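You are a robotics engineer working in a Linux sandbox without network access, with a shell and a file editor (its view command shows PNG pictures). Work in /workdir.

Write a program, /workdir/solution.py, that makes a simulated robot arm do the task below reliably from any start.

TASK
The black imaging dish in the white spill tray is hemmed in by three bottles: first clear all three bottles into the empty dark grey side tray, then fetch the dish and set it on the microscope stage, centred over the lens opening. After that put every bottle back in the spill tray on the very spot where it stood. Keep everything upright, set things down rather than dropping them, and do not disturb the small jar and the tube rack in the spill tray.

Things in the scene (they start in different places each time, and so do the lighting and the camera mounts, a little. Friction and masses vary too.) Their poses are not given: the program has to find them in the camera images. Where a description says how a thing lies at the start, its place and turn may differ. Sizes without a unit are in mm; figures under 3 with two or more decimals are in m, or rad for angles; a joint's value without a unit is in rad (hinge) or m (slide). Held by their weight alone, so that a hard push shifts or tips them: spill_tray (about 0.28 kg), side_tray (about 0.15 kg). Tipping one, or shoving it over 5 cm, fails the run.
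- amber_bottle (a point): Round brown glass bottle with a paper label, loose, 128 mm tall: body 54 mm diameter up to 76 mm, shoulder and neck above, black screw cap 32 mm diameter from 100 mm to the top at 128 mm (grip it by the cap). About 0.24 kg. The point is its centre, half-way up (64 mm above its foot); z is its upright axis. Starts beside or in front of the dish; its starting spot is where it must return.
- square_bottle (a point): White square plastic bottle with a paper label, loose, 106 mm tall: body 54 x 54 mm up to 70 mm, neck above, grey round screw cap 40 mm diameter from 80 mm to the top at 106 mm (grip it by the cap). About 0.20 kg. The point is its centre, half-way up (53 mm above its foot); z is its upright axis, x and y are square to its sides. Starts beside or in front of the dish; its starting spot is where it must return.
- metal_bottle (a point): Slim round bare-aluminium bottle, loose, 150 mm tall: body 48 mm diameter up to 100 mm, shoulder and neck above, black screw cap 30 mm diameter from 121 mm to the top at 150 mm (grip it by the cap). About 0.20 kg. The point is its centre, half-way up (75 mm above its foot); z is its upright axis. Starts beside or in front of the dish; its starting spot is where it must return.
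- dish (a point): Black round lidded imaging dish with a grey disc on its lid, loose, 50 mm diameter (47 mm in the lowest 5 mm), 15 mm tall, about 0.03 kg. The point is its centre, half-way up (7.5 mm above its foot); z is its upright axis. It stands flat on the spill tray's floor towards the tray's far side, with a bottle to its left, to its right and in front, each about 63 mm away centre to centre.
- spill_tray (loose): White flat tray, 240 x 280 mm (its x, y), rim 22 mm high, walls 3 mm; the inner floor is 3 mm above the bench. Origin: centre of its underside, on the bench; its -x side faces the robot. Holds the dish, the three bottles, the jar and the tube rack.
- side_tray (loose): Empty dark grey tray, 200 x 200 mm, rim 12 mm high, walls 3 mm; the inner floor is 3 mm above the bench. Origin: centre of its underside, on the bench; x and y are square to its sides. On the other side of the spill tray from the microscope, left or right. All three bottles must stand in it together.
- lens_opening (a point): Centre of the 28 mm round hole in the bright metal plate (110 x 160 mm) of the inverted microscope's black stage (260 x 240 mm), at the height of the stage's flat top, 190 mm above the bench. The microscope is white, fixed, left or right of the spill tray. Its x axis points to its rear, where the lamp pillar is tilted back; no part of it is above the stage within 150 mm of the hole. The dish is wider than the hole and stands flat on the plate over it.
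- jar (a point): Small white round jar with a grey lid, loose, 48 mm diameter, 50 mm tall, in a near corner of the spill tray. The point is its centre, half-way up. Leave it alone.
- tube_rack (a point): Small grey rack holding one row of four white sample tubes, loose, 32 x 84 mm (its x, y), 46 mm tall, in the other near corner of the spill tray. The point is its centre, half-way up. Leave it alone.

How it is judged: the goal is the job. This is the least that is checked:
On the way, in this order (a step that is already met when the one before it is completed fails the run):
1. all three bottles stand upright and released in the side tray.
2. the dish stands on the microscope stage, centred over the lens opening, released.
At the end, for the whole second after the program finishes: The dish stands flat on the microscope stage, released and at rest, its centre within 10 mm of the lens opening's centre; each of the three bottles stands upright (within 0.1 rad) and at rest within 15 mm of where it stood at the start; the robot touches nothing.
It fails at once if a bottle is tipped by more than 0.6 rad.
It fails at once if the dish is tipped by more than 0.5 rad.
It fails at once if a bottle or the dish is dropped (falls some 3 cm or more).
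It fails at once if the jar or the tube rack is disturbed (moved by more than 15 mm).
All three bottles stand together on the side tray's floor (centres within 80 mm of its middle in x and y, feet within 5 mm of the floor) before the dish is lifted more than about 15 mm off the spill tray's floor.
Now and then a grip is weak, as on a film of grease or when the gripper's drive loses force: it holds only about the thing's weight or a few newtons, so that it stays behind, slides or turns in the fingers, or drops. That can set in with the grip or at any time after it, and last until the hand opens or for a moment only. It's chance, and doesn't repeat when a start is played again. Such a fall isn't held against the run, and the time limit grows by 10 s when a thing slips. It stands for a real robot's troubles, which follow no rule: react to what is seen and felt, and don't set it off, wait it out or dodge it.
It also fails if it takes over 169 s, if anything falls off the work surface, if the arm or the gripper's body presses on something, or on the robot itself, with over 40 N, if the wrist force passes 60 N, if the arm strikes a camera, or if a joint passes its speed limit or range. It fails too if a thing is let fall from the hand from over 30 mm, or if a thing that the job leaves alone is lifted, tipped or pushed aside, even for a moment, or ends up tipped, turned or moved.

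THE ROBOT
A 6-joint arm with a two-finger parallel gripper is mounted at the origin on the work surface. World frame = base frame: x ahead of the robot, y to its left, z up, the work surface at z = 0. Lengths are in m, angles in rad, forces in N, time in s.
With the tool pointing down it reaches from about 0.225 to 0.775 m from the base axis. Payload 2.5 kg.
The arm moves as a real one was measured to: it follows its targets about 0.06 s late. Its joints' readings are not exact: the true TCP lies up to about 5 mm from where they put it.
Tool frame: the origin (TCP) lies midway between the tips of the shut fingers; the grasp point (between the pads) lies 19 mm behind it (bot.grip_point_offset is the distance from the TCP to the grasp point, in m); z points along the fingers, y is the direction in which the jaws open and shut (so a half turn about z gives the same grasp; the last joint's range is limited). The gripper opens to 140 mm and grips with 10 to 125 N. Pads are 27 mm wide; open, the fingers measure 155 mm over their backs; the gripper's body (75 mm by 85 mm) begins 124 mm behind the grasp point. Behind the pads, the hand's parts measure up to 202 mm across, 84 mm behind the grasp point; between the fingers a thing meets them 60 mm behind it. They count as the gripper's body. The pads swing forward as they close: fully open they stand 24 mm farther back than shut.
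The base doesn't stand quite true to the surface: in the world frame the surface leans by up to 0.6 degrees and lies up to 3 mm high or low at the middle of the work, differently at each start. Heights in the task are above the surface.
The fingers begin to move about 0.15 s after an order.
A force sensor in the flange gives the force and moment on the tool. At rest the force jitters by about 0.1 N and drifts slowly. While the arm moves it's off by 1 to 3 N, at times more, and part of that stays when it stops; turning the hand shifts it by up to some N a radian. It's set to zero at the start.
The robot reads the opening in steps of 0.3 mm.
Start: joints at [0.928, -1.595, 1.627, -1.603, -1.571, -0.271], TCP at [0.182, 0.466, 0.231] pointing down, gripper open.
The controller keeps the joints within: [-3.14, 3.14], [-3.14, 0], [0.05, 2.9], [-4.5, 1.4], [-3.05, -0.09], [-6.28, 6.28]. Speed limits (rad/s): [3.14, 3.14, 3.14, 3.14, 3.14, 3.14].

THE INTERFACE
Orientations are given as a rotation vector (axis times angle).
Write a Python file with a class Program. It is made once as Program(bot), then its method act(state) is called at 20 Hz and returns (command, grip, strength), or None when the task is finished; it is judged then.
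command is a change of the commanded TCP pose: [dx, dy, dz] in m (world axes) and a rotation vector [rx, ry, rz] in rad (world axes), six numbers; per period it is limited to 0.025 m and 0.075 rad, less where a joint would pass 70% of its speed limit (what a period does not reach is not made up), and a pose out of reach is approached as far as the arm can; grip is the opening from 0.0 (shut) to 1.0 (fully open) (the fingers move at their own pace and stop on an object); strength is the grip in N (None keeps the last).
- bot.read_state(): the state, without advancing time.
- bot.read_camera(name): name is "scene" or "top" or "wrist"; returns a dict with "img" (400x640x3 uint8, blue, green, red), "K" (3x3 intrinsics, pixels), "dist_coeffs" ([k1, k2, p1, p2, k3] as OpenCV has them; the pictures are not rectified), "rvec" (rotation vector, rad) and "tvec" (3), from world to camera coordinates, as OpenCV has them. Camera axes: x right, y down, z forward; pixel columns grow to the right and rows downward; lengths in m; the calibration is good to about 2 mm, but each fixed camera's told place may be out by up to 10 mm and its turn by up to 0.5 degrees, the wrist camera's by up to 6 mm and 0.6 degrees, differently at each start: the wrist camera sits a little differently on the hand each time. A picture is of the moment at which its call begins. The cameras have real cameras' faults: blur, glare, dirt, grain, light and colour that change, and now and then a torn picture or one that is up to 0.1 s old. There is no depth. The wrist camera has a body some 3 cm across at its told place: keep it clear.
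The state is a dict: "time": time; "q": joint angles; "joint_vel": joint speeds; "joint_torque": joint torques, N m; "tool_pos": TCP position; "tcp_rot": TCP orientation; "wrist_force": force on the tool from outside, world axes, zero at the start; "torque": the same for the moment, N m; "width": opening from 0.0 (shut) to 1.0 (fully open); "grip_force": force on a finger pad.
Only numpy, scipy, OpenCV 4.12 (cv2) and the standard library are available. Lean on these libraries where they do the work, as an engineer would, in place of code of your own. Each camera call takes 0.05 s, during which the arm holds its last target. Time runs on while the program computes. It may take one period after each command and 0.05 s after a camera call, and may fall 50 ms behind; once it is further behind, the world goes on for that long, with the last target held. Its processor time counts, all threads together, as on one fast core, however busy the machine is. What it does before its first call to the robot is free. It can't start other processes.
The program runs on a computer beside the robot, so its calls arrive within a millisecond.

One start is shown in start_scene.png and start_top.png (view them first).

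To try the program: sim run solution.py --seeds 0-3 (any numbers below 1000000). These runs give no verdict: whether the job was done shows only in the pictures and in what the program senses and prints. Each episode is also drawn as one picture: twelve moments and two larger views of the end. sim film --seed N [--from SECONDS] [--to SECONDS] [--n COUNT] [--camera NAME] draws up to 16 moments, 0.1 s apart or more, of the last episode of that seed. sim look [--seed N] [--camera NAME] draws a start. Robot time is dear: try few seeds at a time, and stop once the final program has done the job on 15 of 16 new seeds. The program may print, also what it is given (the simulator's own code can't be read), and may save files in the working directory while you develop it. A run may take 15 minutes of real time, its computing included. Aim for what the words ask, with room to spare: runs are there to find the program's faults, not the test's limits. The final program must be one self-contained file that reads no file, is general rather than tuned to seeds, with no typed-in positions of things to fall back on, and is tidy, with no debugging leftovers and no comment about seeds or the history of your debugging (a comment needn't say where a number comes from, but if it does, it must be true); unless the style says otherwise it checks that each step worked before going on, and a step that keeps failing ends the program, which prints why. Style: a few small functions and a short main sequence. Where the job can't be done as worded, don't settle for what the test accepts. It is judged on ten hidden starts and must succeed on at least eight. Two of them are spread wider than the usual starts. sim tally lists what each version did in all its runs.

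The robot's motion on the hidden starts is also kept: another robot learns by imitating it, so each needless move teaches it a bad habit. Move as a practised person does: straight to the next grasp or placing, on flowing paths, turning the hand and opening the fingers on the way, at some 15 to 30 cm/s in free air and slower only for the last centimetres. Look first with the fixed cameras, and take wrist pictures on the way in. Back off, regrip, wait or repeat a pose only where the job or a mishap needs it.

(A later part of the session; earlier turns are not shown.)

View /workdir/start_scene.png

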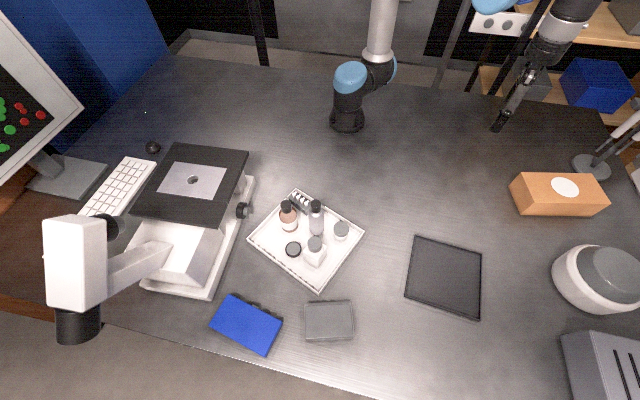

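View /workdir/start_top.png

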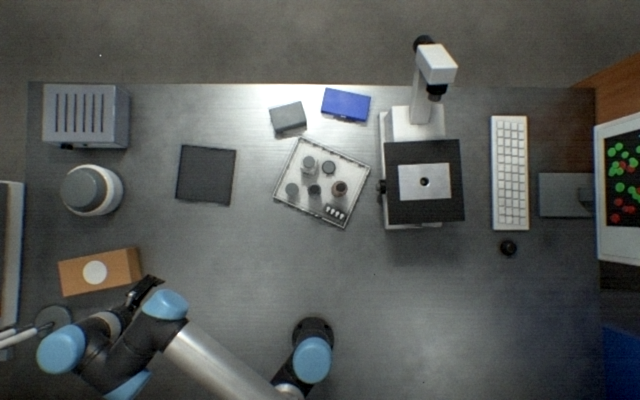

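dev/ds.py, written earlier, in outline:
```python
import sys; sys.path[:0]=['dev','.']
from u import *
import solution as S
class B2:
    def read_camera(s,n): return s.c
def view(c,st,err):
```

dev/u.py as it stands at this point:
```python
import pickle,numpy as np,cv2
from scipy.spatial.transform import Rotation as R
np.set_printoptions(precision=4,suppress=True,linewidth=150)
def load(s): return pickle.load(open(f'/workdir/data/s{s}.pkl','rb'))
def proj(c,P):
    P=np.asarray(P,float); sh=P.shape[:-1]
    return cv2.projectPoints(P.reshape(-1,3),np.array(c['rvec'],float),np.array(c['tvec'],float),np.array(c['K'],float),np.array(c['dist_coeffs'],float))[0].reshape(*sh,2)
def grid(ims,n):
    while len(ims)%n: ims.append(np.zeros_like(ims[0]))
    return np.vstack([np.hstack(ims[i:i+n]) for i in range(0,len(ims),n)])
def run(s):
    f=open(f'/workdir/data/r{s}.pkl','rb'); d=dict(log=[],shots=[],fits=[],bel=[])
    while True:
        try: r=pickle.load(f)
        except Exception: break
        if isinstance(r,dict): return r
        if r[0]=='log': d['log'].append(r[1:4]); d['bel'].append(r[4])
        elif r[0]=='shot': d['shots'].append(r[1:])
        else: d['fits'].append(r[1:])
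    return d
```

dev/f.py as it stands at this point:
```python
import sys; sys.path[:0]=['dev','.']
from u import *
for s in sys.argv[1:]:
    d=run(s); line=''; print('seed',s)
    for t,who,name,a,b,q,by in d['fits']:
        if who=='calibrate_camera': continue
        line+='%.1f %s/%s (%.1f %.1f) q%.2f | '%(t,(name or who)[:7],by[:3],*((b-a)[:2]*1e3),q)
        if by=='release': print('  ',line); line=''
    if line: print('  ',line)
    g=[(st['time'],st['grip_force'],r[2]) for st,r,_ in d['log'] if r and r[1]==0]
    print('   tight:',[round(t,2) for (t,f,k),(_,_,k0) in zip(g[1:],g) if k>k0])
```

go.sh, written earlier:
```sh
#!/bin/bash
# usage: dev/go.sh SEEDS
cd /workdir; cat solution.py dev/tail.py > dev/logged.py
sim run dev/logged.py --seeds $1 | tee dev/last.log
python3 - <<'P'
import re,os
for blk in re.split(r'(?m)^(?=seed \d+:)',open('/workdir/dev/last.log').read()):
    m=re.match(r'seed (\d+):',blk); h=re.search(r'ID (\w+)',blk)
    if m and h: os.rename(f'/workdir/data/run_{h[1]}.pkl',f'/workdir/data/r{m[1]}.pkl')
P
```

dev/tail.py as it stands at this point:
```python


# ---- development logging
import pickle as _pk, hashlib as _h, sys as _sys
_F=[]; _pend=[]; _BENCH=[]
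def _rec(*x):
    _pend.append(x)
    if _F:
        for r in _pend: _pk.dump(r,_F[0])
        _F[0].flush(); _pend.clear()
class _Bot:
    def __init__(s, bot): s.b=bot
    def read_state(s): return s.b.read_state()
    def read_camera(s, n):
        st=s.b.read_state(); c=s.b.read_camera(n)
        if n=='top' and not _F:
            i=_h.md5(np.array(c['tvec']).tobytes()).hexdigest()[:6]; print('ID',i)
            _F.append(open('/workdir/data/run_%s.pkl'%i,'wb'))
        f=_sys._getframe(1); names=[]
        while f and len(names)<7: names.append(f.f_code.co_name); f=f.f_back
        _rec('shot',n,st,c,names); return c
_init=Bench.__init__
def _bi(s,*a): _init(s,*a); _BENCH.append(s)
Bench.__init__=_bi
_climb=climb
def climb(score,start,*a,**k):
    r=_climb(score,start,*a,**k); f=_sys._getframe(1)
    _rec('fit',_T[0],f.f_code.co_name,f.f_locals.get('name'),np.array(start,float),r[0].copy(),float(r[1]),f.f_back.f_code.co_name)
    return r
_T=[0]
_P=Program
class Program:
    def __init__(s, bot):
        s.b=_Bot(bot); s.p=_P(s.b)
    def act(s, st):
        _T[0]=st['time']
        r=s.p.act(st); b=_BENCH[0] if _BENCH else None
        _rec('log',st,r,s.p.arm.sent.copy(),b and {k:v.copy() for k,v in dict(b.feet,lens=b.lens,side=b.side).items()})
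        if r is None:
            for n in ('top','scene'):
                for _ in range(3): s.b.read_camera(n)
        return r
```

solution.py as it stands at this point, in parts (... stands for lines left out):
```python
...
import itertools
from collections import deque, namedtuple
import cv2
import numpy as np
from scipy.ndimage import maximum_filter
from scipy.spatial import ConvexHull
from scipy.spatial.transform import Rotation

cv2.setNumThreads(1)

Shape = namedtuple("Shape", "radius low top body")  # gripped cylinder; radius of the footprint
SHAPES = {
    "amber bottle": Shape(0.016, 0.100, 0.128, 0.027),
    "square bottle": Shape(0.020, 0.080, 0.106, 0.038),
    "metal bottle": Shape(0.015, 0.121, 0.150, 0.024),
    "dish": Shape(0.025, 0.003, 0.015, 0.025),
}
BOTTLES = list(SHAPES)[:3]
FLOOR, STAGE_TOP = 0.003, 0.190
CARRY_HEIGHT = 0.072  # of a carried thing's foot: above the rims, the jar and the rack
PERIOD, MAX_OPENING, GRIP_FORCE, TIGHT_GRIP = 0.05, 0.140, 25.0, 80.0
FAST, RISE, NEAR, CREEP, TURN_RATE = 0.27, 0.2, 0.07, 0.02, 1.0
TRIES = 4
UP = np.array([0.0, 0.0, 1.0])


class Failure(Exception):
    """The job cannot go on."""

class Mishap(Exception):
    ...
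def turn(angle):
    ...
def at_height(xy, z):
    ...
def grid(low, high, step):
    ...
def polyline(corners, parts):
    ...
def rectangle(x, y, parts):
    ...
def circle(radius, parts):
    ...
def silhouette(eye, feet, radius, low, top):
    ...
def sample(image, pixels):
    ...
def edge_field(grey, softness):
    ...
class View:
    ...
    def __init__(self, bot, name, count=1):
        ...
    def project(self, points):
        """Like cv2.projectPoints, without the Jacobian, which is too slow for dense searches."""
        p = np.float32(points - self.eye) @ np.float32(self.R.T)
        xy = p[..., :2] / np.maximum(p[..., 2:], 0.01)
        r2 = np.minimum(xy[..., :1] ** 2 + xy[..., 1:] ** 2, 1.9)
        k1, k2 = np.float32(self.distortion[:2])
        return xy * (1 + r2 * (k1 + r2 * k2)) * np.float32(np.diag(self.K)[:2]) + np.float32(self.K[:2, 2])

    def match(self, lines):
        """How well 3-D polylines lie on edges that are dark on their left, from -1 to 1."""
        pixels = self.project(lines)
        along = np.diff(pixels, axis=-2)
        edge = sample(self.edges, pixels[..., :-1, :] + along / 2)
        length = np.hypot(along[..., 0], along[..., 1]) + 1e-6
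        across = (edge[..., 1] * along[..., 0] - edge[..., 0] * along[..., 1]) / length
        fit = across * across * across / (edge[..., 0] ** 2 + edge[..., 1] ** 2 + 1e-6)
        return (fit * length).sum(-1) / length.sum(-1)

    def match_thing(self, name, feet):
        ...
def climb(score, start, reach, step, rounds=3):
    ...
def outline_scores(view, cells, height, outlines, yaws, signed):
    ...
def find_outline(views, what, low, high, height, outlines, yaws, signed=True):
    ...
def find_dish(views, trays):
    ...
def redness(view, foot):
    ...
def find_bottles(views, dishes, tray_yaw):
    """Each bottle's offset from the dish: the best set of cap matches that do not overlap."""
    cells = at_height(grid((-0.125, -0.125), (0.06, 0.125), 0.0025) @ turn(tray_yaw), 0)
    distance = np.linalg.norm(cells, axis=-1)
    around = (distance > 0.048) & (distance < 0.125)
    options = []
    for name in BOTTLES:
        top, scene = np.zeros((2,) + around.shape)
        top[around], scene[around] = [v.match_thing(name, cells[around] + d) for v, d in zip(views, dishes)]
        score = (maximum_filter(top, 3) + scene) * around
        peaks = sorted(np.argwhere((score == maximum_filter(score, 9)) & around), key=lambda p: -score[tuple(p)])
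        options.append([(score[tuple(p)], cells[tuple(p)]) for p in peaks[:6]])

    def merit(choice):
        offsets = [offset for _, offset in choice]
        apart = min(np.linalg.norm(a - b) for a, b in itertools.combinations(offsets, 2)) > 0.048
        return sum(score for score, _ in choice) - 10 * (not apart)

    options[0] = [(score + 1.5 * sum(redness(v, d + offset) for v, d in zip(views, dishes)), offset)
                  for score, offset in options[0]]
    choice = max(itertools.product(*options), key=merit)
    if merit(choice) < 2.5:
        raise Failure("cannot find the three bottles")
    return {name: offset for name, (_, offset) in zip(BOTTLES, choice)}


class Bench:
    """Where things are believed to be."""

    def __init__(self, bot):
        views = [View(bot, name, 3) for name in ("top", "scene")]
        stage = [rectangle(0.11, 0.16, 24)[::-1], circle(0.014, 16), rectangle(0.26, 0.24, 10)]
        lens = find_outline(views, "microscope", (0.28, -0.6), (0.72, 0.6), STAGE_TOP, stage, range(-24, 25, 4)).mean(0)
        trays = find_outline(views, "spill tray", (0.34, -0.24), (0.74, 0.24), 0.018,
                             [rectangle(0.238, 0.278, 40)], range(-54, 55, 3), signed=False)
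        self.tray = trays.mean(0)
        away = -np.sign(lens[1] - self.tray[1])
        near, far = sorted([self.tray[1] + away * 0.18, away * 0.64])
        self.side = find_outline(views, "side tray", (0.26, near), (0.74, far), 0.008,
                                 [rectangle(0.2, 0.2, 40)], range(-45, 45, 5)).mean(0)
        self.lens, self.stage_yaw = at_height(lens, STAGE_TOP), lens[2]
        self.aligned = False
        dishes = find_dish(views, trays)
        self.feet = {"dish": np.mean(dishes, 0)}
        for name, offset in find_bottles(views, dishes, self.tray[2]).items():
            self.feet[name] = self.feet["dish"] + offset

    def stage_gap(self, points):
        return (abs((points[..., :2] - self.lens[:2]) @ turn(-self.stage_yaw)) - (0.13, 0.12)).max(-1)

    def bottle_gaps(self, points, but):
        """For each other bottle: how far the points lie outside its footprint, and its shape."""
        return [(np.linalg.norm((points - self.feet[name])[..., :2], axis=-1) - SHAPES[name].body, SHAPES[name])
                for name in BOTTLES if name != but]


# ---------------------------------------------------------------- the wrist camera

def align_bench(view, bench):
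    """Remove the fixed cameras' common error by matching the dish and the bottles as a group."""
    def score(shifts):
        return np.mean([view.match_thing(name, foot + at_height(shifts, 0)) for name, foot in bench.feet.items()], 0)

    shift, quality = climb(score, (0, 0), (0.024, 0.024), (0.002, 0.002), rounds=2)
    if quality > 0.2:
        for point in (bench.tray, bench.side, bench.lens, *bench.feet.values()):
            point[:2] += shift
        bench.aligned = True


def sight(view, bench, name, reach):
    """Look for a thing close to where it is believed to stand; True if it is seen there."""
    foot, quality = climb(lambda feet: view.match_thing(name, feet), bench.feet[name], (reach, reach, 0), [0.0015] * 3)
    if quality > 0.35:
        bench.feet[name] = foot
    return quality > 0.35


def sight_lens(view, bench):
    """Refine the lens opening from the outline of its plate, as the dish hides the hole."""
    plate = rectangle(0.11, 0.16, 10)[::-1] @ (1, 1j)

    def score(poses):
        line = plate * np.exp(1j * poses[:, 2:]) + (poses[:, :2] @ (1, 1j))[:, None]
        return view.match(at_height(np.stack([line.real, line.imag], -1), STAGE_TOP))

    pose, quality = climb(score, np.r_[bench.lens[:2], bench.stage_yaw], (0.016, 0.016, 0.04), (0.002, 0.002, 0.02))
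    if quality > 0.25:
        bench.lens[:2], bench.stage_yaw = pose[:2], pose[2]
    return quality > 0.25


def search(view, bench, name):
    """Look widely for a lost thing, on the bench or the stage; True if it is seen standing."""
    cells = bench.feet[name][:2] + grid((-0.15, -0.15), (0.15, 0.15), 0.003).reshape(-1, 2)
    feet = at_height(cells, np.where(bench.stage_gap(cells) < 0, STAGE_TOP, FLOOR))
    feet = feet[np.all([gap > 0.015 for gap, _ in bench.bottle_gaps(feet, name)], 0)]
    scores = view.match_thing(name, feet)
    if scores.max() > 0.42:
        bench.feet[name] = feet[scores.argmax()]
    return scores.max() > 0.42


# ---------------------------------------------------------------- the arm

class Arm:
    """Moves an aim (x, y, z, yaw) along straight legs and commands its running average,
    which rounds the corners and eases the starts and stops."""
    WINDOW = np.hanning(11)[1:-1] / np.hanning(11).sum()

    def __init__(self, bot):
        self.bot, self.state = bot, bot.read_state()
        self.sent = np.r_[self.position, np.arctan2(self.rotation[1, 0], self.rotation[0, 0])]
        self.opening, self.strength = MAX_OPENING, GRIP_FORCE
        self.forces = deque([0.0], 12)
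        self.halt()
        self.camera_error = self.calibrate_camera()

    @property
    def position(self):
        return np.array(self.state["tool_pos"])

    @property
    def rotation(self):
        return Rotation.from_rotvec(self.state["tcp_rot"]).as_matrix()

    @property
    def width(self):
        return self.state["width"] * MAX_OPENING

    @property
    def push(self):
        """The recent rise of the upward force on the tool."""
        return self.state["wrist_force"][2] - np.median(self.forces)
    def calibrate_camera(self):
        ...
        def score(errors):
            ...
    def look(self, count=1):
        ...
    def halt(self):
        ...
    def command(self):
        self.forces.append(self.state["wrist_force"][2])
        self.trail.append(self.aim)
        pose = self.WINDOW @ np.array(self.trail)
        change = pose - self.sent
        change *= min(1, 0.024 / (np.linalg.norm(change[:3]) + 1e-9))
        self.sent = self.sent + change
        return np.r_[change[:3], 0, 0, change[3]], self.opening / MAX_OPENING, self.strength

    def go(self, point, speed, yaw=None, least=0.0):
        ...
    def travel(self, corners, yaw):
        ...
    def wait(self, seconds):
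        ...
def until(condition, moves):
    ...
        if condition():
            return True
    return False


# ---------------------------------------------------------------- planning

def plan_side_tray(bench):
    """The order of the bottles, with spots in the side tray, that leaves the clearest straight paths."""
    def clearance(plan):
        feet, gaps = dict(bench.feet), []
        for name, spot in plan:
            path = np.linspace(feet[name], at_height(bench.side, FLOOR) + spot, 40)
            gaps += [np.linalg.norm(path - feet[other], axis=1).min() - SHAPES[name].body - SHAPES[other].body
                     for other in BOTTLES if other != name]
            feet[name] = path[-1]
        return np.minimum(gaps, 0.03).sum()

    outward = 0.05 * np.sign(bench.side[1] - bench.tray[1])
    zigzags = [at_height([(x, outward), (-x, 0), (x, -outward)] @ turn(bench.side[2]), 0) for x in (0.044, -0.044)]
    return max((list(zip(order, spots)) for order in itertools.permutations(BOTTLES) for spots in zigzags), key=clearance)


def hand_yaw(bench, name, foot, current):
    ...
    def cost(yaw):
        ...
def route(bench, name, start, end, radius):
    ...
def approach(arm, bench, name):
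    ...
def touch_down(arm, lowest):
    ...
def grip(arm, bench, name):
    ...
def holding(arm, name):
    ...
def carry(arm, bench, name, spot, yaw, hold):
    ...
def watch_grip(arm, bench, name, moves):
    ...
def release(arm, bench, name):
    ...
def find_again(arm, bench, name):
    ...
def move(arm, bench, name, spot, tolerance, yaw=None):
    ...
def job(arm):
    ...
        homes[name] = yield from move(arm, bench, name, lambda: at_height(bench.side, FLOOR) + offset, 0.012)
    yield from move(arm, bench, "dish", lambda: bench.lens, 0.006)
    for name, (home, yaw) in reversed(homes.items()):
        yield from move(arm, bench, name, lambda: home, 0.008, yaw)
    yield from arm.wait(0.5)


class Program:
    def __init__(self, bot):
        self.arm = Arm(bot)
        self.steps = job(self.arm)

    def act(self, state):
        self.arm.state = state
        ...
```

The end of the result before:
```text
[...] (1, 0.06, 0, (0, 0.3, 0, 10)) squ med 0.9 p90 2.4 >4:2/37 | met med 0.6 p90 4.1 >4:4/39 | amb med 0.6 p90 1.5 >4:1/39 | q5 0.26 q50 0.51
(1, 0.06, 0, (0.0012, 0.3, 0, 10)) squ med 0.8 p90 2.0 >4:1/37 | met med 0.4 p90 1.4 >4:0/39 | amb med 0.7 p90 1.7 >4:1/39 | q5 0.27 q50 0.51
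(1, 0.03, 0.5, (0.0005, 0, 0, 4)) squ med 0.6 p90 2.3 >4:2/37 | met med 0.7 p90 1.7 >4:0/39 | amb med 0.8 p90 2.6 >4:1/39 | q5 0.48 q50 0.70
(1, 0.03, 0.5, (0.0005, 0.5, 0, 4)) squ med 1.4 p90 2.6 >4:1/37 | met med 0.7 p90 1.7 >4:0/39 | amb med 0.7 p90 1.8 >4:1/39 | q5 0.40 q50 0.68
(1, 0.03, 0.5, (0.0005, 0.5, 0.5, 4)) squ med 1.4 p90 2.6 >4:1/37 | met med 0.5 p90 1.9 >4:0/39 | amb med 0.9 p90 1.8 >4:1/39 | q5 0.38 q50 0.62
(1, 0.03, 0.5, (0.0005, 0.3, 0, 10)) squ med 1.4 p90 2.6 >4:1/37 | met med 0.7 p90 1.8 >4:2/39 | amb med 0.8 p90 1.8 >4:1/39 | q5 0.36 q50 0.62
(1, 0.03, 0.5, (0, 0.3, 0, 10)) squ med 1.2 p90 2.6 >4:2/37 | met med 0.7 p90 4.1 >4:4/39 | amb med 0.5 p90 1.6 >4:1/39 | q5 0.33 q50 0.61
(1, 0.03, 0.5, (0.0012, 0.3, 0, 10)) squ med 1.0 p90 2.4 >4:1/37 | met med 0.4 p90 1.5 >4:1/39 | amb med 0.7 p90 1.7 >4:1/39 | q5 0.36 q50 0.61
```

```bash
cd /workdir; python3 - <<'E'
s=open('solution.py').read()
a=s.index('    def match(self');b=s.index('def climb')
s=s[:a]+'''    def match(self, lines, signed=True):
        """How well 3-D polylines lie on edges, up to 1; if signed, on edges that are dark on their left."""
        pixels = self.project(lines)
        along = np.diff(pixels, axis=-2)
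        edge = sample(self.edges, pixels[..., :-1, :] + along / 2)
        length = np.hypot(along[..., 0], along[..., 1]) + 1e-6
        strength = np.hypot(edge[..., 0], edge[..., 1]) + 1e-6
        cosine = (edge[..., 1] * along[..., 0] - edge[..., 0] * along[..., 1]) / (length * strength)
        agreement = cosine * np.square(cosine) if signed else np.square(np.square(cosine) * np.square(cosine) * cosine)
        return (strength * agreement * length).sum(-1) / length.sum(-1)

    def match_thing(self, name, feet, close=True):
        """Score a thing standing on each of the points feet. From afar a cap is a dark blob; from
        close its top is a sharp disc, which may be lighter or darker than what lies behind it."""
        radius, low, top, _ = SHAPES[name]
        outline = self.match(silhouette(self.eye, feet, radius, low, top))
        if name == "dish":  # a black rim round a grey disc
            return 0.6 * outline - 0.4 * self.match(feet[..., None, :] + at_height(circle(0.019, 20), top))
        if not close:
            return outline
        return 0.25 * outline + 0.75 * self.match(feet[..., None, :] + at_height(circle(radius - 0.001, 28), top), False)


'''+s[b:]
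s=s.replace("[v.match_thing(name, cells[around] + d) for","[v.match_thing(name, cells[around] + d, False) for")
open('solution.py','w').write(s)
E
cat > dev/t8.py <<'E'
from ds import *
D=dataset(list(map(int,sys.argv[1:])))
rng=np.random.default_rng(0); null=[];true=[]
for s,n,e,p,k,v,st in D:
    b,q=S.climb(lambda x:v.match_thing(n,x),p,(.012,.012,0),[.0015]*3)
    if k!='wide':
        true.append((round(float(q),2),s,n[:3],round(st['time'],1))); continue
    c=S.at_height(S.grid((-.13,-.13),(.13,.13),.0025).reshape(-1,2),0)+b
    px=v.project(c+S.UP*S.SHAPES[n].top); ok=(px[:,1]<205)&(px[:,1]>15)
    for s2,n2,e2,p2,k2,v2,_ in D:
        if v2 is v and n2!=n and n2!='dish': ok&=np.linalg.norm((c-p2)[:,:2],axis=1)>.045
    c=c[ok]; sc=v.match_thing(n,c); dist=np.linalg.norm(c-b,axis=1)
    f=dist>.012; j=sc[f].argmax()
    print(s,n[:3],'%.1f true %.2f (grid %.2f) false %.2f at %.0f mm; far false %.2f'%(st['time'],q,sc[~f].max(),sc[f].max(),dist[f][j]*1e3,sc[dist>.04].max()),'<<<' if sc[f].max()>sc[~f].max()-.05 else '')
print(sorted(true)[:15])
E
python3 dev/t8.py 6 7 8 9
```

```text
6 squ 4.5 true 0.68 (grid 0.68) false 0.63 at 61 mm; far false 0.63 <<<
6 met 4.5 true 0.75 (grid 0.75) false 0.58 at 134 mm; far false 0.58 
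6 dis 4.5 true 0.77 (grid 0.77) false 0.25 at 77 mm; far false 0.25 
6 amb 10.9 true 0.88 (grid 0.88) false 0.35 at 96 mm; far false 0.35 
6 squ 19.2 true 0.61 (grid 0.61) false 0.37 at 65 mm; far false 0.37 
6 squ 27.0 true 0.55 (grid 0.55) false 0.41 at 55 mm; far false 0.41 
6 met 27.0 true 0.78 (grid 0.78) false 0.37 at 36 mm; far false 0.36 
6 dis 35.9 true 0.65 (grid 0.65) false 0.20 at 135 mm; far false 0.20 
6 met 44.2 true 0.92 (grid 0.92) false 0.39 at 64 mm; far false 0.39 
6 squ 51.6 true 0.70 (grid 0.70) false 0.45 at 94 mm; far false 0.45 
6 met 51.6 true 0.75 (grid 0.75) false 0.40 at 15 mm; far false 0.37 
6 amb 59.1 true 0.90 (grid 0.90) false 0.44 at 83 mm; far false 0.44 
6 met 59.1 true 0.82 (grid 0.82) false 0.43 at 85 mm; far false 0.43 
7 amb 9.4 true 0.70 (grid 0.70) false 0.37 at 43 mm; far false 0.37 
7 amb 17.0 true 0.49 (grid 0.49) false 0.33 at 108 mm; far false 0.33 
7 squ 17.0 true 0.69 (grid 0.69) false 0.35 at 50 mm; far false 0.35 
7 amb 24.5 true 0.50 (grid 0.50) false 0.40 at 40 mm; far false 0.40 
7 squ 24.5 true 0.51 (grid 0.51) false 0.34 at 142 mm; far false 0.34 
7 met 24.5 true 0.59 (grid 0.59) false 0.34 at 32 mm; far false 0.32 
7 dis 33.1 true 0.82 (grid 0.82) false 0.18 at 144 mm; far false 0.18 
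7 met 42.3 true 0.88 (grid 0.88) false 0.43 at 95 mm; far false 0.43 
7 squ 50.6 true 0.68 (grid 0.68) false 0.58 at 85 mm; far false 0.58 
7 met 50.6 true 0.83 (grid 0.83) false 0.41 at 14 mm; far false 0.34 
7 amb 58.7 true 0.79 (grid 0.79) false 0.35 at 77 mm; far false 0.35 
8 amb 4.1 true 0.71 (grid 0.71) false 0.48 at 81 mm; far false 0.48 
8 squ 4.1 true 0.52 (grid 0.52) false 0.63 at 61 mm; far false 0.63 <<<
8 dis 4.1 true 0.76 (grid 0.76) false 0.33 at 60 mm; far false 0.33 
8 met 10.3 true 0.85 (grid 0.85) false 0.42 at 42 mm; far false 0.42 
8 amb 18.5 true 0.90 (grid 0.90) false 0.38 at 39 mm; far false 0.37 
8 met 18.5 true 0.65 (grid 0.65) false 0.33 at 39 mm; far false 0.29 
8 amb 27.0 true 0.49 (grid 0.49) false 0.40 at 118 mm; far false 0.40 
8 squ 27.0 true 0.61 (grid 0.61) false 0.44 at 51 mm; far false 0.44 
8 dis 36.2 true 0.86 (grid 0.86) false 0.20 at 132 mm; far false 0.20 
8 squ 45.5 true 0.63 (grid 0.63) false 0.43 at 113 mm; far false 0.43 
8 amb 53.5 true 0.92 (grid 0.92) false 0.41 at 43 mm; far false 0.41 
8 squ 53.5 true 0.53 (grid 0.53) false 0.44 at 140 mm; far false 0.44 
8 amb 61.2 true 0.79 (grid 0.79) false 0.46 at 90 mm; far false 0.46 
8 met 61.2 true 0.84 (grid 0.84) false 0.48 at 109 mm; far false 0.48 
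9 amb 10.7 true 0.70 (grid 0.70) false 0.38 at 39 mm; far false 0.33 
9 amb 18.5 true 0.33 (grid 0.33) false 0.36 at 167 mm; far false 0.36 <<<
9 met 18.5 true 0.45 (grid 0.45) false 0.35 at 61 mm; far false 0.35 
9 amb 27.0 true 0.44 (grid 0.44) false 0.42 at 131 mm; far false 0.42 <<<
9 squ 27.0 true 0.55 (grid 0.55) false 0.46 at 36 mm; far false 0.37 
9 met 27.0 true 0.57 (grid 0.57) false 0.36 at 75 mm; far false 0.36 
9 dis 35.5 true 0.72 (grid 0.72) false 0.20 at 17 mm; far false 0.16 
9 squ 45.3 true 0.58 (grid 0.58) false 0.40 at 126 mm; far false 0.40 
9 met 53.6 true 0.65 (grid 0.65) false 0.36 at 45 mm; far false 0.36 
9 amb 62.1 true 0.86 (grid 0.86) false 0.40 at 122 mm; far false 0.40 
9 met 62.1 true 0.69 (grid 0.69) false 0.48 at 18 mm; far false 0.40 
[(0.37, 8, 'squ', 40.1), (0.38, 8, 'squ', 25.4), (0.38, 9, 'met', 17.1), (0.4, 9, 'squ', 39.1), (0.41, 8, 'squ', 21.6), (0.41, 9, 'squ', 25.3), (0.42, 9, 'squ', 39.7), (0.43, 6, 'squ', 17.5), (0.44, 7, 'squ', 48.9), (0.45, 8, 'squ', 21.0), (0.47, 6, 'squ', 46.3), (0.48, 7, 'squ', 11.9), (0.48, 7, 'squ', 45.2), (0.48, 8, 'squ', 39.5), (0.5, 7, 'squ', 44.6)]
```

```bash
cd /workdir; python3 - <<'E'
s=open('solution.py').read()
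s=s.replace('''PERIOD, MAX_OPENING, GRIP_FORCE, TIGHT_GRIP = 0.05, 0.140, 25.0, 80.0
FAST, RISE, NEAR, CREEP, TURN_RATE = 0.27, 0.2, 0.07, 0.02, 1.0
''','''PERIOD, MAX_OPENING, GRIP_FORCE = 0.05, 0.140, 25.0
FAST, RISE, NEAR, CREEP, TURN_RATE = 0.27, 0.2, 0.065, 0.02, 1.0  # m/s, and rad/s
''')
s=s.replace('''Shape = namedtuple("Shape", "radius low top body")  # gripped cylinder; radius of the footprint
SHAPES = {
    "amber bottle": Shape(0.016, 0.100, 0.128, 0.027),
    "square bottle": Shape(0.020, 0.080, 0.106, 0.038),
    "metal bottle": Shape(0.015, 0.121, 0.150, 0.024),
    "dish": Shape(0.025, 0.003, 0.015, 0.025),
}''','''# The gripped cylinder (radius, from low to top), the footprint's radius, and the fingers' opening for it.
Shape = namedtuple("Shape", "radius low top body opening")
SHAPES = {
    "amber bottle": Shape(0.016, 0.100, 0.128, 0.027, 0.062),
    "square bottle": Shape(0.020, 0.080, 0.106, 0.038, 0.070),
    "metal bottle": Shape(0.015, 0.121, 0.150, 0.024, 0.060),
    "dish": Shape(0.025, 0.003, 0.015, 0.025, 0.070),
}''')
s=s.replace("radius, low, top, _ = SHAPES[name]","radius, low, top = SHAPES[name][:3]")
a=s.index('class Bench:');b=s.index('# ---------------------------------------------------------------- the arm')
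s=s[:a]+'''class Bench:
    """Where things are believed to be: first from the fixed cameras, later refined from the wrist."""

    def __init__(self, bot):
        views = [View(bot, name, 3) for name in ("top", "scene")]
        stage = [rectangle(0.11, 0.16, 24)[::-1], circle(0.014, 16), rectangle(0.26, 0.24, 10)]
        lens = find_outline(views, "microscope", (0.28, -0.6), (0.72, 0.6), STAGE_TOP, stage, range(-24, 25, 4))
        self.lens, self.stage_yaw = at_height(lens.mean(0), STAGE_TOP), lens[:, 2].mean()
        trays = find_outline(views, "spill tray", (0.34, -0.24), (0.74, 0.24), 0.018,
                             [rectangle(0.238, 0.278, 40)], range(-54, 55, 3), signed=False)
        self.tray = trays.mean(0)
        away = np.sign(self.tray[1] - self.lens[1])
        right, left = sorted([self.tray[1] + away * 0.18, away * 0.64])
        sides = find_outline(views, "side tray", (0.26, right), (0.74, left), 0.008,
                             [rectangle(0.2, 0.2, 40)], range(-45, 45, 5))
        dishes = find_dish(views, trays)
        self.feet = {"dish": np.mean(dishes, 0)}
        for name, offset in find_bottles(views, dishes, self.tray[2]).items():
            self.feet[name] = self.feet["dish"] + offset
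        self.parking = plan_parking(self.feet, sides.mean(0), away)
        self.aligned = False

    def stage_gap(self, points):
        """How far the points lie outside the stage, in plan."""
        return (abs((points[..., :2] - self.lens[:2]) @ turn(-self.stage_yaw)) - (0.13, 0.12)).max(-1)

    def rim_gap(self, points):
        """How far the points lie from the spill tray's rim, in plan."""
        return abs((abs((points[..., :2] - self.tray[:2]) @ turn(-self.tray[2])) - (0.118, 0.138)).max(-1))

    def bottle_gaps(self, points, but):
        """For each other bottle: how far the points lie outside its footprint, and its shape."""
        return [(np.linalg.norm((points - self.feet[name])[..., :2], axis=-1) - SHAPES[name].body, SHAPES[name])
                for name in BOTTLES if name != but]


# ---------------------------------------------------------------- the wrist camera

def align_bench(arm, bench):
    """Remove the fixed cameras' common error by matching the dish and the bottles as a group."""
    def score(shifts):
        return np.mean([view.match_thing(name, foot + at_height(shifts, 0)) for name, foot in bench.feet.items()], 0)

    for _ in range(TRIES):
        view = arm.look()
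        shift, quality = climb(score, (0, 0), (0.024, 0.024), (0.002, 0.002), rounds=2)
        if quality > 0.33:
            for point in (bench.tray, bench.lens, *bench.feet.values(), *bench.parking.values()):
                point[:2] += shift
            bench.aligned = True
            return
    raise Failure("the wrist camera does not see the bottles where the fixed cameras do")


def sight(arm, bench, name, reach):
    """Look for a thing within reach of where it is believed to stand; True if it is seen."""
    def score(feet):
        return view.match_thing(name, feet) - 0.1 * np.square((feet - bench.feet[name]) / reach).sum(-1)

    for _ in range(2):
        view = arm.look()
        foot, quality = climb(score, bench.feet[name], (reach, reach, 0), [0.0015] * 3)
        if quality > 0.3:
            bench.feet[name] = foot
            return True
    return False


def sight_lens(arm, bench):
    """Refine the lens opening from the outline of its plate, since the carried dish hides the hole."""
    plate = rectangle(0.11, 0.16, 10)[::-1] @ (1, 1j)

    def score(poses):
        line = plate * np.exp(1j * poses[:, 2:]) + (poses[:, :2] @ (1, 1j))[:, None]
        return view.match(at_height(np.stack([line.real, line.imag], -1), STAGE_TOP))

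    for _ in range(TRIES):
        view = arm.look()
        pose, quality = climb(score, np.r_[bench.lens[:2], bench.stage_yaw], (0.018, 0.018, 0.04), (0.002, 0.002, 0.02))
        if quality > 0.35:
            bench.lens[:2], bench.stage_yaw = pose[:2], pose[2]
            return
    raise Failure("cannot see the plate on the stage")


def search(arm, bench, name):
    """Look widely for a lost thing, on the bench or the stage; True if it is seen standing."""
    view, top = arm.look(3), UP * SHAPES[name].top
    cells = grid((-0.18, -0.18), (0.18, 0.18), 0.003).reshape(-1, 2) + bench.feet[name][:2]
    feet = at_height(cells, np.where(bench.stage_gap(cells) < 0, STAGE_TOP, FLOOR))
    pixels = view.project(feet + top)
    free = (pixels[:, 1] < 210) | ((abs(pixels[:, 0] - 285) < 90) & (pixels[:, 1] < 290))  # not behind the open hand
    for other in SHAPES.keys() - {name}:
        free &= np.linalg.norm(pixels - view.project(bench.feet[other] + UP * SHAPES[other].top), axis=1) > 20
    feet = feet[free]
    scores = view.match_thing(name, feet) - 0.7 * np.linalg.norm((feet - bench.feet[name])[:, :2], axis=1)
    if scores.max() > 0.4:
        bench.feet[name] = feet[scores.argmax()]
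    return scores.max() > 0.4


'''+s[b:]
s=s.replace("self.opening, self.strength = MAX_OPENING, GRIP_FORCE","self.opening = MAX_OPENING").replace("self.opening / MAX_OPENING, self.strength","self.opening / MAX_OPENING, GRIP_FORCE")
a=s.index('def plan_side_tray');b=s.index('class Program:')
s=s[:a]+'''def plan_parking(feet, side_tray, away):
    """Spots in the side tray for the bottles, in the order that leaves the clearest straight paths."""
    def clearance(plan):
        standing, gaps = dict(feet), []
        for name, spot in plan.items():
            path = np.linspace(feet[name], spot, 40)
            gaps += [np.linalg.norm(path - standing[other], axis=1).min() - SHAPES[name].body - SHAPES[other].body
                     for other in BOTTLES if other != name]
            standing[name] = spot
        return np.minimum(gaps, 0.03).sum()

    zigzags = [np.array([(x, 0.048 * away), (-x, 0), (x, -0.048 * away)]) for x in (0.044, -0.044)]
    rows = [at_height(zigzag @ turn(side_tray[2]) + side_tray[:2], FLOOR) for zigzag in zigzags]
    return max((dict(zip(order, row)) for order in itertools.permutations(BOTTLES) for row in rows), key=clearance)


def hand_yaw(bench, name, foot, liked):
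    """The yaw nearest to the liked one at which the hand, holding a thing at foot, is clear of the rest."""
    def cost(yaw):
        span = foot + at_height(np.linspace((0, -0.05), (0, 0.05), 11) @ turn(yaw), 0)
        gaps = [gap.min() + shape.body - shape.radius - 0.022 for gap, shape in bench.bottle_gaps(span, name)]
        gaps.append(bench.stage_gap(span).min() - 0.04)
        if name == "dish":
            gaps.append(bench.rim_gap(span).min() - 0.003)
        return np.maximum(0.02 - np.array(gaps), 0).sum() + 0.005 * abs(yaw - liked)

    return liked if foot[2] > STAGE_TOP / 2 else min(liked + np.radians(np.arange(-90, 91, 5)), key=cost)


def route(bench, name, start, end, radius, loaded=False):
    """Corners of the lowest taut path from start to end, straight in plan, on which a body of this
    radius passes over the stage and the bottles. A carried bottle may start or end close beside them."""
    path, along = np.linspace(start, end, 41), np.linspace(0, 1, 41)
    obstacles = [(bench.stage_gap(path) - 0.035, STAGE_TOP + 0.03)]
    obstacles += [(gap - 0.008, FLOOR + shape.top + 0.025) for gap, shape in bench.bottle_gaps(path, name)]
    for gap, height in obstacles:
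        room = min(radius, gap[0] - 0.002, gap[-1] - 0.002) if loaded else radius
        path[:, 2] = np.maximum(path[:, 2], maximum_filter(gap < room, 3) * height)
    hull = ConvexHull(np.vstack([np.c_[along, path[:, 2]], (0, -1), (1, -1)]))
    return path[np.sort(hull.vertices)[:-2]]


# ---------------------------------------------------------------- handling

def guarded(arm, moves):
    """Run moves on which nothing should be touched."""
    if (yield from until(lambda: arm.push > 10, moves)):
        arm.halt()
        raise Mishap("the hand met something on the way")


def touch_down(arm, point):
    """Go down to a point where a surface is expected, and stop when it is felt; True if it was."""
    if (yield from until(lambda: arm.push > 6, arm.go(point + UP * 0.009, NEAR))):
        arm.halt()
    felt = yield from until(lambda: arm.push > 3.5, arm.go(point - UP * 0.016, CREEP))
    if felt:
        arm.halt()
    return felt


def approach(arm, bench, name, yaw):
    """Bring the open fingers down round a thing, sighting it on the way."""
    shape = SHAPES[name]
    yaw = hand_yaw(bench, name, bench.feet[name], yaw)
    if bench.aligned:
        arm.opening = shape.opening
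        above = at_height(bench.feet[name], max(bench.feet[name][2] + shape.top + 0.04, 0.09))
        yield from guarded(arm, arm.travel(route(bench, name, arm.aim[:3], above, 0.06), yaw))
    else:
        above = at_height(bench.feet[name], 0.23)
        yield from guarded(arm, arm.travel(route(bench, name, arm.aim[:3], above, 0.1), yaw))
        yield from arm.go(above - UP * 0.03, NEAR, least=0.35)
        align_bench(arm, bench)
        arm.opening = shape.opening
    yield from guarded(arm, arm.go(bench.feet[name] + UP * (shape.low + 0.022), RISE, least=0.4))
    if not sight(arm, bench, name, 0.012):
        raise Mishap(f"the {name} is not where it was")
    if name == "dish":  # too flat to grip by sight alone: feel for the floor with the fingertips
        if not (yield from touch_down(arm, bench.feet[name] - UP * OPEN_TIPS)):
            raise Mishap("the fingers did not feel the floor beside the dish")
        bench.feet[name][2] = arm.position[2] + OPEN_TIPS
    yield from guarded(arm, arm.go(bench.feet[name] + UP * (0.001 if name == "dish" else shape.low + 0.002), NEAR))
    yield from arm.wait(0.25)
    sight(arm, bench, name, 0.008)
    if np.linalg.norm((bench.feet[name] - arm.aim[:3])[:2]) > 0.005:
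        yield from arm.go(at_height(bench.feet[name], arm.aim[2]), NEAR)
        yield from arm.wait(0.25)


def holding(arm, name):
    return abs(arm.width + 0.0015 - 2 * SHAPES[name].radius) < 0.005


def grip(arm, bench, name):
    """Close the fingers; returns how far the TCP is ahead of the thing's foot (tool x) and above it."""
    arm.opening = 0.0
    yield from until(lambda: arm.state["grip_force"] > 0.7 * GRIP_FORCE, arm.wait(0.7))
    yield from arm.wait(0.05)
    if not holding(arm, name):
        raise Mishap(f"the fingers did not close on the {name}")
    offset = arm.position - bench.feet[name]
    return offset[:2] @ turn(arm.aim[3])[0], offset[2]


def carry(arm, bench, name, spot, yaw, hold):
    """Lift the held thing and set it on spot. If the grip is felt to weaken while the thing is still
    over the place it came from, it is set down there again instead."""
    def weak_at_start():
        return arm.state["grip_force"] < 0.8 * GRIP_FORCE and np.linalg.norm((arm.position - start)[:2]) < 0.02

    source, (ahead, up) = bench.feet[name], hold
    offset = at_height(ahead * turn(yaw)[0], up)
    start = at_height(arm.aim, max(CARRY_HEIGHT, source[2] + 0.04))
    above = at_height(spot + offset, max(CARRY_HEIGHT, spot[2] + 0.045))
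    corners = route(bench, name, start, above, SHAPES[name].body + 0.02 * (name == "dish"), name != "dish")
    if (yield from until(weak_at_start, guarded(arm, arm.travel(corners + UP * up, yaw)))):
        report(arm, f"the grip on the {name} is weak; setting it down to grip it again")
        arm.halt()
        spot, offset = source, at_height(ahead * turn(arm.aim[3])[0], up)
    elif name == "dish":
        yield from arm.go(spot + offset + UP * 0.02, NEAR, least=0.4)
        sight_lens(arm, bench)
    else:
        yield from arm.go(spot + offset + UP * 0.04, RISE * 0.7)
    yield from touch_down(arm, spot + offset)
    foot = arm.position - offset
    bench.feet[name] = at_height(foot, spot[2] + np.clip(foot[2] - spot[2], -0.006, 0.006))


def keep_hold(arm, bench, name, moves):
    """Run moves, stopping if the thing leaves the fingers."""
    try:
        if (yield from until(lambda: not holding(arm, name), moves)):
            arm.halt()
            raise Mishap(f"the {name} slipped out of the fingers")
    except Mishap:
        bench.feet[name] = at_height(arm.position, FLOOR)
        raise


def release(arm, bench, name):
    """Let go, rise off the thing and check that it stands."""
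    shape = SHAPES[name]
    arm.opening = shape.opening
    yield from until(lambda: arm.width > 2 * shape.radius + 0.003, arm.wait(0.6))
    yield from arm.go(arm.aim[:3] + UP * 0.01, RISE)
    seen = sight(arm, bench, name, 0.015)
    yield from arm.go(arm.aim[:3] + UP * (shape.top - shape.low + 0.018), RISE)
    if not seen:
        raise Mishap(f"the {name} is not seen where it was set down")


def find_again(arm, bench, name):
    """After a mishap: open the hand, rise for a clear view, and find where the thing stands."""
    arm.opening = SHAPES[name].opening
    yield from arm.wait(0.3)
    height = 0.36 if bench.stage_gap(arm.aim) < 0.15 else 0.22
    yield from arm.go(at_height(arm.aim, max(arm.aim[2], height)), RISE)
    arm.opening = MAX_OPENING
    yield from arm.wait(0.55)
    if not search(arm, bench, name):
        raise Failure(f"cannot find the {name} standing upright")


def move(arm, bench, name, spot, tolerance, take_yaw=None, put_yaw=None):
    """Move a thing to spot, trying again after a mishap.
    Returns where it first stood and the hand's yaws when it was taken and put down."""
    origin = None
    for _ in range(TRIES):
        try:
            yield from approach(arm, bench, name, arm.aim[3] if take_yaw is None else take_yaw)
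            origin = origin or (bench.feet[name].copy(), arm.aim[3])
            hold = yield from grip(arm, bench, name)
            yaw = hand_yaw(bench, name, spot, arm.aim[3] if put_yaw is None else put_yaw)
            yield from keep_hold(arm, bench, name, carry(arm, bench, name, spot, yaw, hold))
            yield from release(arm, bench, name)
        except Mishap as mishap:
            report(arm, mishap)
            yield from find_again(arm, bench, name)
        if origin and np.linalg.norm((bench.feet[name] - spot)[:2]) < tolerance:
            return *origin, arm.aim[3]
    raise Failure(f"could not put the {name} in its place in {TRIES} tries")


def report(arm, message):
    print(f"{arm.state['time']:.1f} s: {message}")


# ---------------------------------------------------------------- the job

def job(arm):
    bench = Bench(arm.bot)
    moved = {}
    for name, spot in bench.parking.items():
        moved[name] = yield from move(arm, bench, name, spot, 0.012)
    yield from move(arm, bench, "dish", bench.lens, 0.006)
    for name, (home, home_yaw, parked_yaw) in reversed(moved.items()):
        yield from move(arm, bench, name, home, 0.009, parked_yaw, home_yaw)
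    yield from arm.wait(0.5)


'''+s[b:]
s=s.replace("TRIES = 4\n","OPEN_TIPS = 0.0045  # how far the fingertips stand behind the TCP when open for the dish\nTRIES = 4\n")
open('solution.py','w').write(s)
E
sed -i 's/,side=b.side//' dev/tail.py
cat > dev/ev.py <<'E'
"""Independent check from the fixed cameras: start against end pictures."""
import sys; sys.path[:0]=['dev','.']
from u import *
import solution as S
class B:
    def __init__(s,c): s.c=c; s.k=-1
    def read_camera(s,n): s.k+=1; return s.c[s.k]
def plate(v,lens,yaw):
    pl=S.rectangle(.11,.16,20)[::-1]@(1,1j)
    def sc(p):
        l=pl*np.exp(1j*p[:,2:])+(p[:,:2]@(1,1j))[:,None]; return v.match(S.at_height(np.stack([l.real,l.imag],-1),.19))
    return S.climb(sc,np.r_[lens[:2],yaw],(.024,.024,.3),(.002,.002,.03),4)
ims=[]
for s in sys.argv[1:]:
    d=run(s); sc=[c for n,_,c,_ in d['shots'] if n=='scene']
    if len(sc)<6: print(s,'no end pictures'); continue
    v0,v1=S.View(B(sc[:3]),'',3),S.View(B(sc[-3:]),'',3); b0=[b for b in d['bel'] if b][0]; out=[]
    for n in S.BOTTLES:
        p,q=S.climb(lambda f:v0.match_thing(n,f,False),b0[n],(.02,.02,0),[.0015]*3)
        p1,q1=S.climb(lambda f:v1.match_thing(n,f,False),p,(.02,.02,0),[.0015]*3)
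        out.append('%s %.1f mm (q %.2f %.2f)'%(n[:3],np.linalg.norm(p1-p)*1e3,q,q1))
    L,q=plate(v1,b0['lens'],0)
    p,qd=S.climb(lambda f:v1.match_thing('dish',f),S.at_height(L,.19),(.02,.02,0),[.0015]*3)
    print(s,'t=%.1f'%d['log'][-1][0]['time'],*out,'| dish %.1f mm (q %.2f %.2f)'%(np.linalg.norm(p[:2]-L[:2])*1e3,q,qd))
    for v,c in ((v0,b0['dish']-(.03,0,-.05)),(v1,b0['dish']-(.03,0,-.05)),(v1,b0['lens'])):
        u,w=v.project(c).astype(int); im=cv2.resize(cv2.getRectSubPix(v.image,(150,130),(float(u),float(w))),None,fx=2,fy=2,interpolation=cv2.INTER_CUBIC)
        cv2.putText(im,s,(5,20),0,.7,(0,255,255),2); ims.append(im)
cv2.imwrite('pics/end.png',grid(ims,6))
E
python3 dev/ev.py 6 7 8 9
time dev/go.sh 2-5; python3 dev/f.py 2 3 4 5; python3 dev/ev.py 2 3 4 5
```

```text
6 t=59.7 amb 1.3 mm (q 0.90 0.82) squ 4.2 mm (q 0.51 0.85) met 1.3 mm (q 0.84 0.86) | dish 4.5 mm (q 0.96 0.76)
7 t=59.3 amb 2.8 mm (q 0.87 0.86) squ 4.4 mm (q 0.65 0.63) met 1.2 mm (q 0.84 0.79) | dish 0.3 mm (q 0.96 0.84)
8 t=61.8 amb 1.6 mm (q 0.75 0.77) squ 4.3 mm (q 0.44 0.46) met 2.4 mm (q 0.76 0.74) | dish 2.1 mm (q 0.98 0.93)
9 t=62.6 amb 2.3 mm (q 0.69 0.82) squ 1.3 mm (q 0.79 0.76) met 1.1 mm (q 0.89 0.88) | dish 0.9 mm (q 0.97 0.92)
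seed 2: ran (20.84 s, 0.49 s of it while the program computed)
  peaks (forces smoothed over 0.04 s; joint_speed as a share of its limit): {'wrist_N': 14.66, 'joint_speed': 0.22}
  printed:
    ID 0ff154
    17.9 s: the amber bottle is not seen where it was set down
    Stopped: cannot find the amber bottle standing upright
seed 3: ran (69.51 s, 0.51 s of it while the program computed)
  peaks (forces smoothed over 0.04 s; joint_speed as a share of its limit): {'wrist_N': 14.85, 'joint_speed': 0.2}
  printed:
    ID 010751
    27.8 s: the hand met something on the way
    31.9 s: the hand met something on the way
    36.0 s: the hand met something on the way
seed 4: ran (40.49 s, 0.49 s of it while the program computed)
  peaks (forces smoothed over 0.04 s; joint_speed as a share of its limit): {'wrist_N': 21.53, 'joint_speed': 0.22}
  printed:
    ID d925f0
    24.8 s: the hand met something on the way
    28.8 s: the hand met something on the way
    32.8 s: the hand met something on the way
    36.8 s: the hand met something on the way
    Stopped: could not put the dish in its place in 4 tries
seed 5: ran (43.25 s, 0.5 s of it while the program computed)
  peaks (forces smoothed over 0.04 s; joint_speed as a share of its limit): {'wrist_N': 18.91, 'joint_speed': 0.2}
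  printed:
    ID 09f89a
    27.1 s: the hand met something on the way
    31.2 s: the hand met something on the way
    35.4 s: the hand met something on the way
    39.5 s: the hand met something on the way
    Stopped: could not put the dish in its place in 4 tries
seed 2 drawn, picture: /workdir/pics/film_37_2.png
seed 3 drawn, picture: /workdir/pics/film_37_3.png
seed 4 drawn, picture: /workdir/pics/film_37_4.png
seed 5 drawn, picture: /workdir/pics/film_37_5.png
4 run
seed 2
   3.8 align_b/app (0.0 -6.8) q0.61 | 4.4 square /app (-0.2 -1.1) q0.62 | 5.0 square /app (-0.9 0.4) q0.48 | 9.3 square /rel (0.0 0.2) q0.36 | 
   12.3 amber b/app (0.0 1.1) q0.48 | 12.9 amber b/app (-0.2 0.4) q0.57 | 17.5 amber b/rel (1.7 -1.7) q0.29 | 
   17.5 amber b/rel (1.7 -2.1) q0.26 | 
   tight: []
seed 3
   4.0 align_b/app (-1.2 -1.2) q0.52 | 4.5 amber b/app (0.6 0.6) q0.79 | 5.1 amber b/app (1.0 0.9) q0.74 | 9.1 amber b/rel (-0.5 0.4) q0.46 | 
   11.7 square /app (0.8 2.3) q0.52 | 12.3 square /app (0.0 -0.8) q0.52 | 16.6 square /rel (-1.1 0.8) q0.39 | 
   19.4 metal b/app (-0.7 0.7) q0.74 | 20.0 metal b/app (0.4 1.3) q0.74 | 24.3 metal b/rel (0.0 -1.0) q0.56 | 
   26.7 dish/app (0.4 -0.9) q0.81 | 30.8 dish/app (0.4 2.6) q0.80 | 34.9 dish/app (0.6 0.0) q0.80 | 39.0 dish/app (0.2 -0.4) q0.80 | 40.4 dish/app (0.9 0.8) q0.71 | 43.0 sight_l/car (-3.2 1.1) q0.69 | 44.3 dish/rel (0.2 -0.4) q0.65 | 
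   47.5 metal b/app (-1.5 0.9) q0.56 | 48.1 metal b/app (0.6 -0.6) q0.57 | 52.3 metal b/rel (1.3 0.5) q0.71 | 
   55.2 square /app (1.3 0.0) q0.54 | 55.8 square /app (-0.4 -0.2) q0.41 | 60.0 square /rel (0.2 0.0) q0.52 | 
   62.5 amber b/app (0.0 -1.1) q0.51 | 63.1 amber b/app (-0.2 0.6) q0.41 | 67.1 amber b/rel (0.2 0.6) q0.72 | 
   tight: []
seed 4
   3.9 align_b/app (6.0 -4.0) q0.65 | 4.4 amber b/app (-0.9 1.1) q0.85 | 5.0 amber b/app (-0.2 0.4) q0.85 | 8.7 amber b/rel (0.6 0.0) q0.84 | 
   10.7 square /app (-1.5 -0.2) q0.76 | 11.3 square /app (-0.4 0.5) q0.75 | 15.0 square /rel (-2.8 -3.2) q0.34 | 
   17.4 metal b/app (-0.4 -0.4) q0.80 | 18.0 metal b/app (-0.6 -0.4) q0.78 | 21.8 metal b/rel (0.1 1.3) q0.50 | 
   23.8 dish/app (2.6 0.2) q0.75 | 27.8 dish/app (0.0 -0.2) q0.77 | 31.8 dish/app (0.4 -0.2) q0.76 | 35.8 dish/app (0.0 -0.2) q0.77 | 
   tight: []
seed 5
   3.6 align_b/app (1.2 -2.8) q0.51 | 4.1 amber b/app (0.2 0.0) q0.73 | 4.7 amber b/app (0.7 0.9) q0.73 | 8.6 amber b/rel (-1.0 -1.0) q0.62 | 
   11.2 square /app (-2.8 3.0) q0.64 | 11.8 square /app (0.2 0.4) q0.64 | 15.9 square /rel (-0.4 -0.9) q0.40 | 
   18.8 metal b/app (-0.4 1.1) q0.78 | 19.4 metal b/app (0.0 0.4) q0.80 | 23.5 metal b/rel (1.3 0.9) q0.59 | 
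   25.9 dish/app (0.9 1.1) q0.81 | 30.1 dish/app (0.6 0.0) q0.80 | 34.2 dish/app (0.6 2.6) q0.81 | 38.4 dish/app (0.0 0.2) q0.80 | 
   tight: []
2 t=19.1 amb 25.3 mm (q 0.75 0.15) squ 24.6 mm (q 0.83 0.33) met 0.7 mm (q 0.86 0.86) | dish 6.4 mm (q 0.97 0.19)
3 t=67.9 amb 3.4 mm (q 0.80 0.75) squ 30.0 mm (q 0.74 0.48) met 0.2 mm (q 0.82 0.78) | dish 0.6 mm (q 0.96 0.83)
4 t=38.7 amb 21.5 mm (q 0.81 0.21) squ 20.7 mm (q 0.88 0.28) met 27.1 mm (q 0.89 0.16) | dish 6.7 mm (q 0.97 0.22)
5 t=41.5 amb 16.6 mm (q 0.67 0.54) squ 22.6 mm (q 0.92 0.11) met 29.0 mm (q 0.86 0.59) | dish 10.1 mm (q 0.97 0.21)

real	2m7.116s
user	0m0.091s
sys	0m0.021s
```

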